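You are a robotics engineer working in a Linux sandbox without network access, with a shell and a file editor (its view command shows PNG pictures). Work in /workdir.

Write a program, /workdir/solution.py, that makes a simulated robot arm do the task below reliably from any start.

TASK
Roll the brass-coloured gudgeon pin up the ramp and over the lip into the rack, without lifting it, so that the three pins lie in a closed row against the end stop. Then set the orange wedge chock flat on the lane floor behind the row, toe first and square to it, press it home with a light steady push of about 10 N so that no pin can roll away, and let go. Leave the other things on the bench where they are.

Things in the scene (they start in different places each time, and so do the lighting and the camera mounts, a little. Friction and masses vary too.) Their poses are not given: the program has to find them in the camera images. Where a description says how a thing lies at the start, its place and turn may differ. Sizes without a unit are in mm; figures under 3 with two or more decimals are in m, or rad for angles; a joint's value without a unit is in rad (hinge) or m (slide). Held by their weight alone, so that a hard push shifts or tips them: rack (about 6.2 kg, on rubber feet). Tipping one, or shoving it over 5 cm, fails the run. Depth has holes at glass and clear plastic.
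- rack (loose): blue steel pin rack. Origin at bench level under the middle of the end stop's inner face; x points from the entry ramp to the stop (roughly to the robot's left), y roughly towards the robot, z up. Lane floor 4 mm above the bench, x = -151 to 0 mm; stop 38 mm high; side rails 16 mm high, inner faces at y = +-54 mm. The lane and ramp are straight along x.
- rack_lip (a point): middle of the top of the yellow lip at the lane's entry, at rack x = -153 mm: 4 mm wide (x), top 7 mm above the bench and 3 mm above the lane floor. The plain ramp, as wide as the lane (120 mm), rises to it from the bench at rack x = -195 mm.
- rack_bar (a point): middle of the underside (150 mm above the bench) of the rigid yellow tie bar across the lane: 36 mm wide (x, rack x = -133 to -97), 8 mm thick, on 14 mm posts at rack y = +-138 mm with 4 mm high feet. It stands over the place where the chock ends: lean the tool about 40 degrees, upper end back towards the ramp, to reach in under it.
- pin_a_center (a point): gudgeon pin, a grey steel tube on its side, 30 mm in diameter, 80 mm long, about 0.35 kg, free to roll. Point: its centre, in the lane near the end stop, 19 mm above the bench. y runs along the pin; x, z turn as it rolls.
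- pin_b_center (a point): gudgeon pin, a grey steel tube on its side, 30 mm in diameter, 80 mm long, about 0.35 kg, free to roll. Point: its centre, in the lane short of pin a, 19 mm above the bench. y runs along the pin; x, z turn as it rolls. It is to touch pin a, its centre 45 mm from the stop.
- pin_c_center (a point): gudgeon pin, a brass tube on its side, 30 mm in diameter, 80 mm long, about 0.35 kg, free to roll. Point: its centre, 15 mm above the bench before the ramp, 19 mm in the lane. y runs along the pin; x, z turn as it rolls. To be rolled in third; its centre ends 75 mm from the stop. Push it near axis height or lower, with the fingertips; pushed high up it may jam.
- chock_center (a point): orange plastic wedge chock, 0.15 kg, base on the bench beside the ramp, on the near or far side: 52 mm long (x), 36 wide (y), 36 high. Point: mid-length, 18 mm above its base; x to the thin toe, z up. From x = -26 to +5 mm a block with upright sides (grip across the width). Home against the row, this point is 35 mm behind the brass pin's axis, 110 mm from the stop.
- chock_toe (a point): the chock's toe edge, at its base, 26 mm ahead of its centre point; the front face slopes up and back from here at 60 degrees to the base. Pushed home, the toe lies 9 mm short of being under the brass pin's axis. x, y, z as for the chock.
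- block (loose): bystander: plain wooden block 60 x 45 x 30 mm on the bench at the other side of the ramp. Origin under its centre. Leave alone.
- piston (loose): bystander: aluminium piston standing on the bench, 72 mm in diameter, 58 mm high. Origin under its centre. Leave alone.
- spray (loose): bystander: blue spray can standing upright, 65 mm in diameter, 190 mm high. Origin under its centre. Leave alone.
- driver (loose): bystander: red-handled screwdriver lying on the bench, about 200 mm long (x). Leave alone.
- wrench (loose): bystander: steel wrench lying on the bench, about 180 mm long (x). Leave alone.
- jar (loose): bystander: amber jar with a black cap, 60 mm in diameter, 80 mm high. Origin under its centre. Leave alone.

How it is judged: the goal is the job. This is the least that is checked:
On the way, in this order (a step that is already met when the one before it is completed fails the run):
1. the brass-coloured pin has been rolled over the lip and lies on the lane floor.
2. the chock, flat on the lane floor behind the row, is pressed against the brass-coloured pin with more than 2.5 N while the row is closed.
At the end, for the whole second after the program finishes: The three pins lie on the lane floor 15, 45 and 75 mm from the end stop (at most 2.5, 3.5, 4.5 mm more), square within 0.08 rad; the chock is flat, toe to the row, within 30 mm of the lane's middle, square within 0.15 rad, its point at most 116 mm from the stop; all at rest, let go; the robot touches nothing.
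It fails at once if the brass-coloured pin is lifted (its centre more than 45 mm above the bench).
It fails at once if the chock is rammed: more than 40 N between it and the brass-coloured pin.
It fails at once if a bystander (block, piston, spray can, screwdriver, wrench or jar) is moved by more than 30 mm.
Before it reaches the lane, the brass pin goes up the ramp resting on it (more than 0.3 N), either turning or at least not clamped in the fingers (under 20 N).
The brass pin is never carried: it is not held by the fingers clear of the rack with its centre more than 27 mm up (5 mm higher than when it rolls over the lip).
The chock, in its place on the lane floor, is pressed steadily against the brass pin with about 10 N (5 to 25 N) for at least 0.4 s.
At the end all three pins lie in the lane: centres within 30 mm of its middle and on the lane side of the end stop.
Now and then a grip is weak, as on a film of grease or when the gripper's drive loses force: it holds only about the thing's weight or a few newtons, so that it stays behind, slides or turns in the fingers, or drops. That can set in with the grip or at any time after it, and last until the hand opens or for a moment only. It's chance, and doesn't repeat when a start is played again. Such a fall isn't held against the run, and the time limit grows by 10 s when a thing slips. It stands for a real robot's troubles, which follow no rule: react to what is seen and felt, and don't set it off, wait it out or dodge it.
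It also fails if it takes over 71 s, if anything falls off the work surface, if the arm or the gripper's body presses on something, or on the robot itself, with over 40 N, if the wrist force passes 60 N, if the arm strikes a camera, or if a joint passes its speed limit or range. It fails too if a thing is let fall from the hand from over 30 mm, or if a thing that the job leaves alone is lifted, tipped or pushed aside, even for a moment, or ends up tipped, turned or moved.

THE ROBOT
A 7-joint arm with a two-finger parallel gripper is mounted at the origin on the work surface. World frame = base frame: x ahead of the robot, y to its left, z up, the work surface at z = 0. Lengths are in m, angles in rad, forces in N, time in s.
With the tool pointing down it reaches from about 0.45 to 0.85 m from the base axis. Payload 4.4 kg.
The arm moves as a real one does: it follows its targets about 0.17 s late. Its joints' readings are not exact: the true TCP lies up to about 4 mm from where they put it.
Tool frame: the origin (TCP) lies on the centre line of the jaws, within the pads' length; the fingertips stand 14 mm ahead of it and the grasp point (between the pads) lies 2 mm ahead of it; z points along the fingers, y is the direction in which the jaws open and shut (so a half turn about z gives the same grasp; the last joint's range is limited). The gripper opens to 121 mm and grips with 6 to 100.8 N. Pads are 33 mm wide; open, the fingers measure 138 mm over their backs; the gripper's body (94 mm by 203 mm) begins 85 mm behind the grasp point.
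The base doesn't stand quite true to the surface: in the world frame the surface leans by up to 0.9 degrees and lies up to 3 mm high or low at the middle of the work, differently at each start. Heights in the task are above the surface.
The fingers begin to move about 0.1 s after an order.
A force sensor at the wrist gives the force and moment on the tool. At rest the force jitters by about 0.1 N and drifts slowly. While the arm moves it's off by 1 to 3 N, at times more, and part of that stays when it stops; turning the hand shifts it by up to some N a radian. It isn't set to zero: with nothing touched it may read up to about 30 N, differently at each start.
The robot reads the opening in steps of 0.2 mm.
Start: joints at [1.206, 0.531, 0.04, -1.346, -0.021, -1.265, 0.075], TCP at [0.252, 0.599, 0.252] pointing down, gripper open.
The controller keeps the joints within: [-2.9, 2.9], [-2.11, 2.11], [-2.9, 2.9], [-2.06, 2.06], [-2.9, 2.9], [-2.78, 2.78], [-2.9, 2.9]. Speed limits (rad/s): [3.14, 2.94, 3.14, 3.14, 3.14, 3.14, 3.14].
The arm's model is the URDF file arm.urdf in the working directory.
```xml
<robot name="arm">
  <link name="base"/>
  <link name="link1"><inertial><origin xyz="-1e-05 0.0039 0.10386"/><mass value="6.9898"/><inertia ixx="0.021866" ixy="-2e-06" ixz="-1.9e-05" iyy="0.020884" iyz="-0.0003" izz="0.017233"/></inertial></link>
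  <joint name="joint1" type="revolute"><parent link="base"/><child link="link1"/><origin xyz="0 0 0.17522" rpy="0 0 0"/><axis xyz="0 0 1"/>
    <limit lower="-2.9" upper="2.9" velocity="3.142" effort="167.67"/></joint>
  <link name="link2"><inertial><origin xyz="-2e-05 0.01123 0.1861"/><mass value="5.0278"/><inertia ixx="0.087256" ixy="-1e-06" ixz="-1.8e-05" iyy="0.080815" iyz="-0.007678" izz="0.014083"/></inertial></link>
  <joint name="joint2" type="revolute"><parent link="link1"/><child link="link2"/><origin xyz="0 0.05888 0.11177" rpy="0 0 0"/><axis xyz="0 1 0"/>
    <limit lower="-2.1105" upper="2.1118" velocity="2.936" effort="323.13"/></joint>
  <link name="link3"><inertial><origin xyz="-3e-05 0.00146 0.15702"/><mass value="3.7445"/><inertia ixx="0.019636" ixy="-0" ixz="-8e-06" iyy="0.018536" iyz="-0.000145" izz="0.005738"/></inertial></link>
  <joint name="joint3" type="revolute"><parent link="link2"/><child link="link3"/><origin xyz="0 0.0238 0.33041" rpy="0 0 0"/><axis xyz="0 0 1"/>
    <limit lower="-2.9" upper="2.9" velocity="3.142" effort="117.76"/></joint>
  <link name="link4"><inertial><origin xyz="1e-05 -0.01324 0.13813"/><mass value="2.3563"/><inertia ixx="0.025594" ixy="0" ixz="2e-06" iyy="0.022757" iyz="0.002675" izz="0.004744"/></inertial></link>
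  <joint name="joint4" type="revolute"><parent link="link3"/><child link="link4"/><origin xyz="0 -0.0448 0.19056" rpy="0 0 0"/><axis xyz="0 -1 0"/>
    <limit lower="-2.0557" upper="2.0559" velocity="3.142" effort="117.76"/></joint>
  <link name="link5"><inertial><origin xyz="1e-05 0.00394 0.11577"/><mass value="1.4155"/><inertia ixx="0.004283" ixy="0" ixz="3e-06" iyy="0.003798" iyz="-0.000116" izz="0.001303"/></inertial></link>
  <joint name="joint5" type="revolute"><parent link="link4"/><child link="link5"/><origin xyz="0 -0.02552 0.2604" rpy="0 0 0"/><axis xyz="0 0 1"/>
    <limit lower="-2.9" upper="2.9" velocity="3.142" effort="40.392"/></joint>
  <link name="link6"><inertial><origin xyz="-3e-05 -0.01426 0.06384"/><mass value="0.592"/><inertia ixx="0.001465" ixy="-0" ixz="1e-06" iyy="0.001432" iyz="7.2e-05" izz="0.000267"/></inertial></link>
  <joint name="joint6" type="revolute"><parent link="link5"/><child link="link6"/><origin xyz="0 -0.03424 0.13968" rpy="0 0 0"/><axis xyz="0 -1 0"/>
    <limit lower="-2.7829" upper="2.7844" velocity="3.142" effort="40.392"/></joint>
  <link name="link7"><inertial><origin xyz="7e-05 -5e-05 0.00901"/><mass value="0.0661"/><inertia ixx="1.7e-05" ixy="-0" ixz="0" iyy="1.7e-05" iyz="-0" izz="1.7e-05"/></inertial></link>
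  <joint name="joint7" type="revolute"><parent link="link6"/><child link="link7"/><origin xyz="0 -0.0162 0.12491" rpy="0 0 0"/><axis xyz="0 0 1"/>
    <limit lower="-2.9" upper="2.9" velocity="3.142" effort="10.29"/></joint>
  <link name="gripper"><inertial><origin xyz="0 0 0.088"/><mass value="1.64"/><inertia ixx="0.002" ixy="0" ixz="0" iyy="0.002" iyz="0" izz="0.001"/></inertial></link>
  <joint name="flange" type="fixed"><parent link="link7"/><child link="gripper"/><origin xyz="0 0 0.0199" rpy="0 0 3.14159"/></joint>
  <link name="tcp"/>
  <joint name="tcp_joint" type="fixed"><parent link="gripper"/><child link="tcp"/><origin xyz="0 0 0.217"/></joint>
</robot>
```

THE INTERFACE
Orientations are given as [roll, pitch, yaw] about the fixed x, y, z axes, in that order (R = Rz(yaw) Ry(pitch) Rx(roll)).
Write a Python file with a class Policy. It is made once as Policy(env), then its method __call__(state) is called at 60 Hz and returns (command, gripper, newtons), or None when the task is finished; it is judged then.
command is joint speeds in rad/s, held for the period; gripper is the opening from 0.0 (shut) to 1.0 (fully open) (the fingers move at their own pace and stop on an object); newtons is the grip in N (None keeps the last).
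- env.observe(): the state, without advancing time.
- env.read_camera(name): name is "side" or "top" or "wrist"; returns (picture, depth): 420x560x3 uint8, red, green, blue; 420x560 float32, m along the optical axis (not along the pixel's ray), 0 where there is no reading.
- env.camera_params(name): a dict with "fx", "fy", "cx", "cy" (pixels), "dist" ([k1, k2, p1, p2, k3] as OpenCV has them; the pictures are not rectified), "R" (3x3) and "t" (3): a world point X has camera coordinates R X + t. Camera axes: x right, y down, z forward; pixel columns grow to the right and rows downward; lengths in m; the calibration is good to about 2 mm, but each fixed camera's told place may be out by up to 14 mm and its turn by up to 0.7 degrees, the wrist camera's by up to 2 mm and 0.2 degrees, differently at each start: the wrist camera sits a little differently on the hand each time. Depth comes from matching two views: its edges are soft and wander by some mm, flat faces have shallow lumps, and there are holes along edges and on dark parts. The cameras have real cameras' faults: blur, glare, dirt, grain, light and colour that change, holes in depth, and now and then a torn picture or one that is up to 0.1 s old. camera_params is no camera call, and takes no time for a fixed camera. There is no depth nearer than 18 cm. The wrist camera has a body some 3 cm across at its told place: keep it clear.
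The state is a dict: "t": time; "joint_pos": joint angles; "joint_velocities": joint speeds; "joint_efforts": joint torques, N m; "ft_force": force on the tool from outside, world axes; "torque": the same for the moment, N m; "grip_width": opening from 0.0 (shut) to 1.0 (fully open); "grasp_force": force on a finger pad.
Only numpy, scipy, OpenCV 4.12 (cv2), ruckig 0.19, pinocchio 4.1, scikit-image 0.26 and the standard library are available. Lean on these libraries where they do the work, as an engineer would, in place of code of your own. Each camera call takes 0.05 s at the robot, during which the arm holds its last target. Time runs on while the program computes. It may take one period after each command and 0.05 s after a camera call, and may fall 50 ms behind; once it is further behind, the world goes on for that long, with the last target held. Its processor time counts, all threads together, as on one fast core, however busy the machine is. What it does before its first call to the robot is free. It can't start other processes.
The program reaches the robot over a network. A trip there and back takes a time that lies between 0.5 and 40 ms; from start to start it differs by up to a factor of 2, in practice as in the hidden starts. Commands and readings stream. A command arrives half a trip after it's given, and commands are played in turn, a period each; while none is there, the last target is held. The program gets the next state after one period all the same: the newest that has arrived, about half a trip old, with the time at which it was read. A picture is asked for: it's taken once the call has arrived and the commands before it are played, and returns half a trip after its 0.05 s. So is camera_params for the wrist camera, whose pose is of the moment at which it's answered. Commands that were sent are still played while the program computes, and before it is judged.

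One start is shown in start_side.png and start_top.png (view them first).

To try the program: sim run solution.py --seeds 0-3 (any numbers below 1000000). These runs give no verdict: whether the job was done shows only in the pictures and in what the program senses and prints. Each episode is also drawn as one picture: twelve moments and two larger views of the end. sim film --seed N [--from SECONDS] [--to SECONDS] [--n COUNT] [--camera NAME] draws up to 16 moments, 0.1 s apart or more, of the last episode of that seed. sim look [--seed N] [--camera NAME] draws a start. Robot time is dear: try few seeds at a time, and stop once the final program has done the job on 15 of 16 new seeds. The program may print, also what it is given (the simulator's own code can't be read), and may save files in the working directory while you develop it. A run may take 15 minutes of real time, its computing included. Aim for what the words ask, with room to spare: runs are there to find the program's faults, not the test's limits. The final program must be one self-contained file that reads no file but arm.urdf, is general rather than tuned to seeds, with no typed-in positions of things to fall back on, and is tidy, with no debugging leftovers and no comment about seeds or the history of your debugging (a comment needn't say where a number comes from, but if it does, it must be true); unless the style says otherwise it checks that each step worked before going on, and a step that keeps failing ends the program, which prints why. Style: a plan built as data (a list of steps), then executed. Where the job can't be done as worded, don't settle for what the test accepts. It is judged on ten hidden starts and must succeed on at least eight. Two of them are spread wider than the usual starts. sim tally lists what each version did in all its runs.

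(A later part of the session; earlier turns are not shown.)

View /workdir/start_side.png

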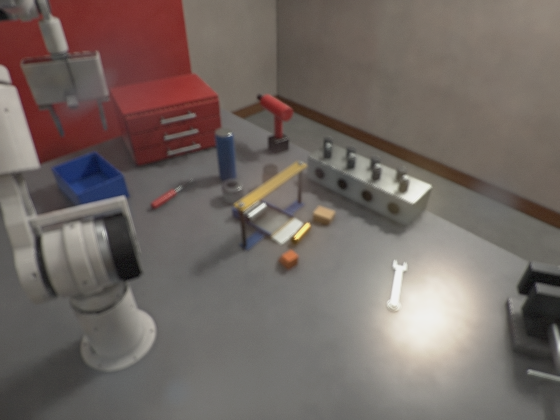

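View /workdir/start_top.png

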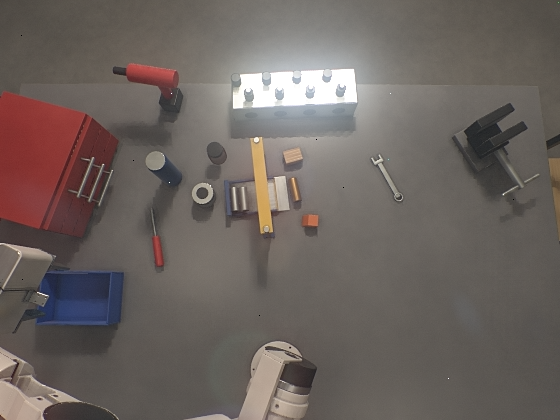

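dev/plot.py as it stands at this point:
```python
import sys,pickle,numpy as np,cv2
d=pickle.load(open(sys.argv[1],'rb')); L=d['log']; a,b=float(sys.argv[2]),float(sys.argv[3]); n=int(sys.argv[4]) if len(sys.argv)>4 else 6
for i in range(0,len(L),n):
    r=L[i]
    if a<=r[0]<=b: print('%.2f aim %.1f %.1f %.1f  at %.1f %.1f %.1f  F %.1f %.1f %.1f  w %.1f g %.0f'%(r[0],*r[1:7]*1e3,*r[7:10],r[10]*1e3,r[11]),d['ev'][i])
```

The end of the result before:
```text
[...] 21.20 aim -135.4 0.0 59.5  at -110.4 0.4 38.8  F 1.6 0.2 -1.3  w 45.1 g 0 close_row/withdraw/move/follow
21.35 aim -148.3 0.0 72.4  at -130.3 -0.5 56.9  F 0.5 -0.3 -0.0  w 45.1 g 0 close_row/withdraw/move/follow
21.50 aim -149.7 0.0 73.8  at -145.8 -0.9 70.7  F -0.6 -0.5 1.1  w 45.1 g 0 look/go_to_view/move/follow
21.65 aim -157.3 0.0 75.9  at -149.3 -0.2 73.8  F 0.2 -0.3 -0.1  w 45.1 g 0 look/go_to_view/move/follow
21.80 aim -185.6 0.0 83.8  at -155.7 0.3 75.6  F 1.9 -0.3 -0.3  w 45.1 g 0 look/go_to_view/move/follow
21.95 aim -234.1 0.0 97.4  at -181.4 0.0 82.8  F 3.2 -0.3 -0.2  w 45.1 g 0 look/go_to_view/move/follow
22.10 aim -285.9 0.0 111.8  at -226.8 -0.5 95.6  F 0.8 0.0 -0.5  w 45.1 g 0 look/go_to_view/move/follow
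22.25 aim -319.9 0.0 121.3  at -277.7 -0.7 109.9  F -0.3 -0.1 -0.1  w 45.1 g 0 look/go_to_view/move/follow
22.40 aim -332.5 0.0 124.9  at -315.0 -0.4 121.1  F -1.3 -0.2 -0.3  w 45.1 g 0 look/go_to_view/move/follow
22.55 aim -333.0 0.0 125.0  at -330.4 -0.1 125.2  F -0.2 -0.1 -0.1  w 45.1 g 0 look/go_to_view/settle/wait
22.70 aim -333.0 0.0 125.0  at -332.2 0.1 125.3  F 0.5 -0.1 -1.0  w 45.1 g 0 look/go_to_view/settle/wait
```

```bash
cd /workdir; python dev/plot.py data/r_502_10.pkl 27 48 9 | grep -v -e 'look' | cut -c1-130; sim film --seed 14 --from 39 --to 44 --n 12 --camera wrist
```

```text
27.24 aim -380.3 0.6 158.0  at -380.4 -0.1 160.3  F -0.5 -0.9 -3.9  w 121.1 g 0 line_up_brass/take/move/follow
27.39 aim -382.7 6.6 139.7  at -380.7 0.1 159.0  F -0.6 -1.6 -3.1  w 104.5 g 0 line_up_brass/take/move/follow
27.54 aim -387.2 17.8 104.9  at -382.3 3.7 144.8  F -0.2 -1.8 -2.1  w 96.3 g 0 line_up_brass/take/move/follow
27.69 aim -391.1 27.5 75.1  at -386.6 14.8 112.7  F -0.5 -1.5 -2.9  w 96.0 g 0 line_up_brass/take/move/follow
27.84 aim -392.4 30.7 65.0  at -390.7 26.8 80.4  F -0.5 0.6 -5.3  w 96.0 g 0 line_up_brass/take/move/follow
27.99 aim -392.5 30.8 64.8  at -392.7 31.5 66.5  F -0.5 -0.4 -5.3  w 96.0 g 0 line_up_brass/take/set_fingers/wait
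28.14 aim -392.5 30.8 64.0  at -393.1 30.9 65.7  F -0.5 -0.9 -4.0  w 96.0 g 0 line_up_brass/take/move/follow
28.29 aim -392.5 30.8 52.6  at -393.5 30.4 65.5  F -0.5 -0.9 -3.3  w 96.0 g 0 line_up_brass/take/move/follow
28.44 aim -392.5 30.8 37.6  at -394.0 30.1 57.4  F -0.7 -0.6 -3.3  w 96.0 g 0 line_up_brass/take/move/follow
28.59 aim -392.5 30.8 25.8  at -393.1 30.6 41.6  F -0.9 -0.8 -4.3  w 96.0 g 0 line_up_brass/take/move/follow
28.74 aim -392.5 30.8 24.8  at -392.5 30.9 28.5  F -0.2 -1.2 -5.0  w 96.0 g 0 line_up_brass/take/settle/wait
28.89 aim -392.5 30.8 24.8  at -392.5 30.8 25.8  F 0.3 -0.1 1.9  w 96.0 g 3 line_up_brass/take/settle/wait
29.04 aim -392.5 30.8 24.8  at -392.8 30.6 25.8  F 0.3 -0.3 2.4  w 96.0 g 3 line_up_brass/take/set_fingers/wait
29.19 aim -392.5 30.8 24.8  at -393.0 30.0 25.7  F -0.8 -2.5 1.9  w 89.3 g 3 line_up_brass/take/set_fingers/wait
29.34 aim -392.5 30.8 24.8  at -393.0 29.9 25.7  F -0.6 -1.4 2.1  w 80.0 g 15 line_up_brass/take/set_fingers/wait
29.49 aim -392.5 28.2 24.8  at -393.0 29.9 25.7  F -0.5 -1.2 2.1  w 80.0 g 15 line_up_brass/carry/move/follow
29.64 aim -392.5 21.0 24.8  at -393.6 29.5 25.9  F -0.2 0.8 -3.1  w 80.0 g 14 line_up_brass/carry/move/follow
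29.79 aim -392.5 13.9 24.8  at -393.8 23.1 25.7  F -0.4 0.3 -1.6  w 80.0 g 16 line_up_brass/carry/move/follow
29.94 aim -392.5 6.7 24.8  at -393.3 15.2 25.7  F -0.7 0.7 0.4  w 80.0 g 16 line_up_brass/carry/move/follow
30.09 aim -392.5 0.4 24.8  at -393.1 7.9 25.7  F -0.1 0.6 0.6  w 80.0 g 16 line_up_brass/carry/move/follow
30.24 aim -392.5 -0.0 24.8  at -392.9 1.4 25.7  F -0.6 0.9 3.6  w 80.0 g 16 line_up_brass/settle/wait
30.39 aim -392.5 -0.0 24.8  at -392.8 -0.5 25.7  F -0.4 0.9 2.6  w 80.0 g 16 line_up_brass/settle/wait
30.54 aim -392.5 -0.0 24.8  at -392.9 -0.6 25.7  F -0.3 0.5 1.6  w 80.0 g 16 line_up_brass/let_go/set_fingers/wait
30.69 aim -392.5 -0.0 24.8  at -392.9 -0.6 25.7  F -0.3 0.3 1.8  w 88.8 g 3 line_up_brass/let_go/set_fingers/wait
30.84 aim -392.5 0.0 25.6  at -392.9 -0.6 25.7  F -0.5 0.4 1.7  w 93.7 g 3 line_up_brass/withdraw/move/follow
30.99 aim -392.5 0.0 39.5  at -392.8 -0.6 25.9  F -1.2 -0.3 -0.3  w 94.0 g 1 line_up_brass/withdraw/move/follow
31.14 aim -392.5 0.0 61.8  at -390.9 -0.4 34.9  F -0.4 -0.5 -4.9  w 94.0 g 0 line_up_brass/withdraw/move/follow
31.29 aim -392.5 0.0 69.7  at -392.1 -1.6 57.4  F 0.6 -0.9 -3.2  w 94.0 g 0 line_up_brass/withdraw/move/follow
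34.34 aim -380.0 -0.0 160.0  at -380.5 0.1 160.3  F -0.5 -0.9 -3.8  w 121.1 g 0 roll_brass_in/move/follow
34.49 aim -384.4 -0.0 153.4  at -380.6 0.1 160.2  F -0.3 -1.2 -3.5  w 121.1 g 0 roll_brass_in/move/follow
34.64 aim -400.5 -0.0 129.0  at -384.1 -0.8 156.1  F 0.6 -0.9 -2.4  w 121.1 g 0 roll_brass_in/move/follow
34.79 aim -423.4 -0.1 94.3  at -397.7 -1.7 136.5  F -0.1 -0.9 -2.2  w 121.1 g 0 roll_brass_in/move/follow
34.94 aim -439.7 -0.2 69.7  at -418.8 -1.2 103.0  F -0.4 -1.3 -3.5  w 121.1 g 0 roll_brass_in/move/follow
35.09 aim -444.2 -0.2 62.8  at -435.9 0.4 73.0  F -0.8 -0.8 -5.1  w 121.1 g 0 roll_brass_in/move/follow
35.24 aim -444.1 -0.2 61.5  at -442.7 1.1 61.2  F -1.0 -0.9 -5.6  w 121.1 g 0 roll_brass_in/move/follow
35.39 aim -442.1 -0.2 46.1  at -444.2 -0.1 62.3  F -0.5 -1.0 -3.2  w 121.1 g 0 roll_brass_in/move/follow
35.54 aim -439.7 -0.2 26.9  at -444.3 -1.2 52.9  F -0.4 -1.3 -2.2  w 121.1 g 0 roll_brass_in/move/follow
35.69 aim -439.2 -0.2 22.8  at -440.7 -0.4 32.7  F -0.5 -1.5 -3.8  w 121.1 g 0 roll_brass_in/move/follow
35.84 aim -439.2 -0.2 22.8  at -439.3 -0.1 24.0  F -0.2 -0.7 -4.4  w 121.1 g 0 roll_brass_in/touch/settle/wait
35.99 aim -439.2 -0.2 22.8  at -439.8 -0.4 23.6  F -0.4 -0.9 -3.7  w 121.1 g 0 roll_brass_in/touch/settle/wait
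36.14 aim -439.2 -0.2 22.0  at -439.8 -0.4 23.4  F 0.1 -0.0 -0.1  w 121.1 g 0 roll_brass_in/touch/move/follow
36.29 aim -439.2 -0.2 20.9  at -439.9 -0.5 23.2  F 0.1 -0.2 -0.0  w 121.1 g 0 roll_brass_in/touch/move/follow
36.44 aim -439.2 -0.2 19.9  at -439.9 -0.6 22.6  F 0.3 -0.1 0.1  w 121.1 g 0 roll_brass_in/touch/move/follow
36.59 aim -439.2 -0.2 18.8  at -439.7 -0.6 21.1  F 0.2 -0.2 0.1  w 121.1 g 0 roll_brass_in/touch/move/follow
36.74 aim -439.2 -0.2 19.6  at -439.8 -0.6 20.7  F 0.5 0.4 6.2  w 121.1 g 3 roll_brass_in/touch/move/follow
36.89 aim -439.2 -0.2 20.4  at -439.8 -0.6 20.6  F 0.5 0.5 6.8  w 121.1 g 3 roll_brass_in/move/follow
37.04 aim -439.2 -0.2 21.8  at -439.8 -0.6 20.7  F 0.4 0.5 5.7  w 121.1 g 3 roll_brass_in/follow
37.19 aim -435.4 -0.2 21.8  at -439.7 -0.5 21.2  F -0.4 -0.5 0.7  w 121.1 g 0 roll_brass_in/follow
37.34 aim -429.4 -0.2 21.8  at -436.6 0.1 21.4  F -1.0 -0.2 0.3  w 121.1 g 0 roll_brass_in/follow
37.49 aim -423.4 -0.2 21.8  at -430.9 -0.3 22.2  F -0.2 -0.1 0.3  w 121.1 g 0 roll_brass_in/follow
37.64 aim -417.4 -0.2 21.8  at -425.1 -0.5 22.7  F -0.5 -0.0 0.1  w 121.1 g 0 roll_brass_in/follow
37.79 aim -411.4 -0.2 21.8  at -419.2 -0.5 22.6  F -0.6 -0.3 0.4  w 121.1 g 0 roll_brass_in/follow
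37.94 aim -405.4 -0.2 21.8  at -413.2 -0.5 22.6  F -0.9 -0.7 1.0  w 121.1 g 0 roll_brass_in/follow
38.09 aim -399.4 -0.2 21.8  at -407.2 -0.5 22.6  F -0.6 -0.7 0.7  w 121.1 g 1 roll_brass_in/follow
38.24 aim -393.4 -0.2 21.8  at -401.2 -0.5 22.6  F -0.7 -0.4 1.2  w 121.1 g 1 roll_brass_in/follow
38.39 aim -387.4 -0.2 21.8  at -395.3 -0.5 22.5  F -1.1 0.0 1.4  w 121.1 g 1 roll_brass_in/follow
38.54 aim -381.4 -0.2 21.8  at -389.2 -0.5 22.5  F -0.4 -0.5 1.7  w 121.1 g 1 roll_brass_in/follow
38.69 aim -375.4 -0.2 21.8  at -383.3 -0.5 22.5  F -1.0 -0.2 2.1  w 121.1 g 1 roll_brass_in/follow
38.84 aim -369.4 -0.2 21.8  at -377.3 -0.5 22.5  F -0.8 -0.4 2.2  w 121.1 g 1 roll_brass_in/follow
38.99 aim -363.4 -0.2 21.8  at -371.3 -0.5 22.5  F -1.2 -0.0 2.1  w 121.1 g 1 roll_brass_in/follow
39.14 aim -357.4 -0.2 21.8  at -365.3 -0.5 22.5  F -1.2 -0.3 2.5  w 121.1 g 1 roll_brass_in/follow
39.29 aim -351.4 -0.2 21.8  at -359.3 -0.5 22.5  F -1.0 -0.2 2.8  w 121.1 g 2 roll_brass_in/follow
39.44 aim -345.4 -0.2 21.8  at -353.3 -0.5 22.5  F -1.0 -0.2 2.9  w 121.1 g 2 roll_brass_in/follow
39.59 aim -339.4 -0.2 21.8  at -347.3 -0.5 22.5  F -1.2 -0.5 3.4  w 121.1 g 2 roll_brass_in/follow
39.74 aim -333.4 -0.2 21.8  at -341.3 -0.6 22.5  F -1.2 -0.5 3.7  w 121.1 g 2 roll_brass_in/follow
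39.89 aim -327.4 -0.2 21.8  at -335.3 -0.6 22.5  F -1.4 -0.1 4.0  w 121.1 g 2 roll_brass_in/follow
40.04 aim -321.4 -0.2 21.8  at -329.3 -0.6 22.5  F -1.1 -0.3 4.3  w 121.1 g 2 roll_brass_in/follow
40.19 aim -315.4 -0.2 21.8  at -323.3 -0.6 22.5  F -1.4 -0.1 4.2  w 121.1 g 2 roll_brass_in/follow
40.34 aim -309.4 -0.2 21.8  at -317.3 -0.6 22.5  F -1.1 -0.2 4.8  w 121.1 g 3 roll_brass_in/follow
40.49 aim -303.4 -0.2 21.8  at -311.3 -0.6 22.5  F -1.2 -0.1 5.2  w 121.1 g 3 roll_brass_in/follow
40.64 aim -297.4 -0.2 21.8  at -305.4 -0.5 22.5  F -1.6 -0.1 5.2  w 121.1 g 3 roll_brass_in/follow
40.79 aim -291.4 -0.2 21.8  at -299.5 -0.5 22.5  F -1.9 -0.2 5.1  w 121.1 g 3 roll_brass_in/follow
40.94 aim -285.4 -0.2 21.8  at -293.5 -0.5 22.5  F -1.5 -0.4 5.4  w 121.1 g 3 roll_brass_in/follow
41.09 aim -279.4 -0.2 21.8  at -287.5 -0.5 22.5  F -1.4 0.0 5.4  w 121.1 g 3 roll_brass_in/follow
41.24 aim -273.4 -0.2 21.8  at -281.5 -0.5 22.6  F -1.6 -0.3 5.3  w 121.1 g 3 roll_brass_in/follow
41.39 aim -267.4 -0.2 21.8  at -275.5 -0.5 22.6  F -1.5 -0.1 5.1  w 121.1 g 3 roll_brass_in/follow
41.54 aim -261.4 -0.2 21.8  at -269.4 -0.5 22.6  F -1.5 -0.2 5.6  w 121.1 g 3 roll_brass_in/follow
41.69 aim -255.4 -0.2 21.8  at -263.5 -0.6 22.6  F -1.9 -0.2 5.6  w 121.1 g 3 roll_brass_in/follow
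41.84 aim -249.4 -0.2 21.8  at -257.4 -0.7 22.6  F -1.6 -0.4 5.9  w 121.1 g 3 roll_brass_in/follow
41.99 aim -243.4 -0.2 21.8  at -251.4 -0.7 22.6  F -1.4 -0.5 5.8  w 121.1 g 3 roll_brass_in/follow
42.14 aim -237.4 -0.2 21.8  at -245.6 -0.7 22.6  F -2.2 0.1 6.0  w 121.1 g 3 roll_brass_in/follow
42.29 aim -231.4 -0.2 21.8  at -240.4 -0.6 22.7  F -3.4 -0.2 5.6  w 121.1 g 3 roll_brass_in/follow
42.44 aim -225.4 -0.2 22.3  at -235.9 -0.5 22.7  F -8.2 0.4 6.0  w 121.1 g 4 roll_brass_in/follow
42.59 aim -219.4 -0.2 23.2  at -232.4 -0.2 23.4  F -10.8 -0.1 6.0  w 121.1 g 4 roll_brass_in/follow
42.74 aim -213.4 -0.2 24.0  at -227.6 -0.4 24.5  F -12.5 0.1 7.1  w 120.9 g 5 roll_brass_in/follow
42.89 aim -227.1 -0.4 26.7  at -224.2 -0.5 25.6  F -5.8 0.5 4.0  w 120.9 g 2 recover/withdraw/move/follow
43.04 aim -224.9 -0.6 26.0  at -224.8 -0.4 26.7  F -0.5 0.2 -0.8  w 121.1 g 0 recover/withdraw/move/follow
43.19 aim -224.9 -0.5 33.9  at -225.4 -0.9 28.2  F -0.2 -0.3 -0.3  w 121.1 g 0 recover/withdraw/move/follow
43.34 aim -224.9 -0.5 56.2  at -224.4 -0.3 31.9  F -0.2 0.2 -2.0  w 121.1 g 0 recover/withdraw/move/follow
43.49 aim -224.9 -0.6 70.2  at -224.8 -0.7 51.4  F -0.0 -0.6 -0.4  w 121.1 g 0 recover/withdraw/move/follow
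45.02 aim -331.5 0.3 123.2  at -333.3 -0.1 125.5  F 0.1 -0.2 -0.1  w 45.1 g 0 roll_brass_in/move/follow
45.17 aim -317.1 0.6 110.3  at -332.3 -0.2 123.5  F -0.8 -0.7 0.8  w 45.1 g 0 roll_brass_in/move/follow
45.33 aim -290.7 1.1 86.6  at -321.7 0.6 111.2  F -2.2 -0.1 0.5  w 45.1 g 0 roll_brass_in/move/follow
45.48 aim -269.8 1.4 67.8  at -298.2 0.2 91.8  F -0.6 0.1 -0.4  w 45.1 g 0 roll_brass_in/move/follow
45.62 aim -264.2 1.5 62.8  at -274.4 -0.6 74.9  F 1.4 0.1 -0.5  w 45.1 g 0 roll_brass_in/move/follow
45.77 aim -263.9 1.5 60.7  at -264.3 -0.8 67.0  F 1.0 -0.7 -0.2  w 45.1 g 0 roll_brass_in/move/follow
45.92 aim -261.8 1.5 43.7  at -264.9 0.0 62.8  F -0.1 -0.5 1.0  w 45.1 g 0 roll_brass_in/move/follow
46.08 aim -259.5 1.5 25.6  at -264.4 1.3 48.6  F -0.2 0.0 1.3  w 45.1 g 0 roll_brass_in/move/follow
46.23 aim -259.2 1.5 22.8  at -261.0 2.6 29.5  F 0.0 -0.4 -1.0  w 45.1 g 0 roll_brass_in/touch/settle/wait
46.38 aim -259.2 1.5 22.8  at -260.0 2.5 23.3  F -0.2 -0.2 -0.8  w 45.1 g 0 roll_brass_in/touch/settle/wait
46.52 aim -259.2 1.5 22.8  at -260.0 1.5 23.2  F 0.0 0.0 0.0  w 45.1 g 0 roll_brass_in/touch/move/follow
46.67 aim -259.2 1.5 21.8  at -259.8 1.2 23.3  F -0.1 -0.1 0.1  w 45.1 g 0 roll_brass_in/touch/move/follow
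46.83 aim -259.2 1.5 20.8  at -259.9 1.0 23.1  F -0.3 -0.1 0.0  w 45.1 g 0 roll_brass_in/touch/move/follow
46.98 aim -259.2 1.5 19.7  at -259.9 0.8 22.4  F -0.3 -0.1 0.2  w 45.1 g 0 roll_brass_in/touch/move/follow
47.12 aim -259.2 1.5 18.7  at -259.7 0.9 20.9  F -0.2 0.1 -0.2  w 45.1 g 0 roll_brass_in/touch/move/follow
47.27 aim -259.2 1.5 17.6  at -259.5 0.9 19.6  F -0.4 -0.2 0.1  w 45.1 g 0 roll_brass_in/touch/move/follow
47.42 aim -259.2 1.5 17.4  at -259.5 0.9 18.9  F -0.5 0.1 7.5  w 45.1 g 4 roll_brass_in/touch/move/follow
47.58 aim -259.2 1.5 18.3  at -259.5 0.9 18.9  F 0.1 0.3 9.4  w 45.1 g 5 roll_brass_in/move/follow
47.73 aim -259.2 1.5 20.2  at -259.5 0.9 18.9  F 0.0 0.4 9.0  w 45.1 g 4 roll_brass_in/move/follow
47.88 aim -257.3 1.5 20.2  at -259.4 0.9 19.4  F -0.4 -0.2 0.3  w 45.1 g 0 roll_brass_in/follow
picture: /workdir/pics/part_2_14.png
```

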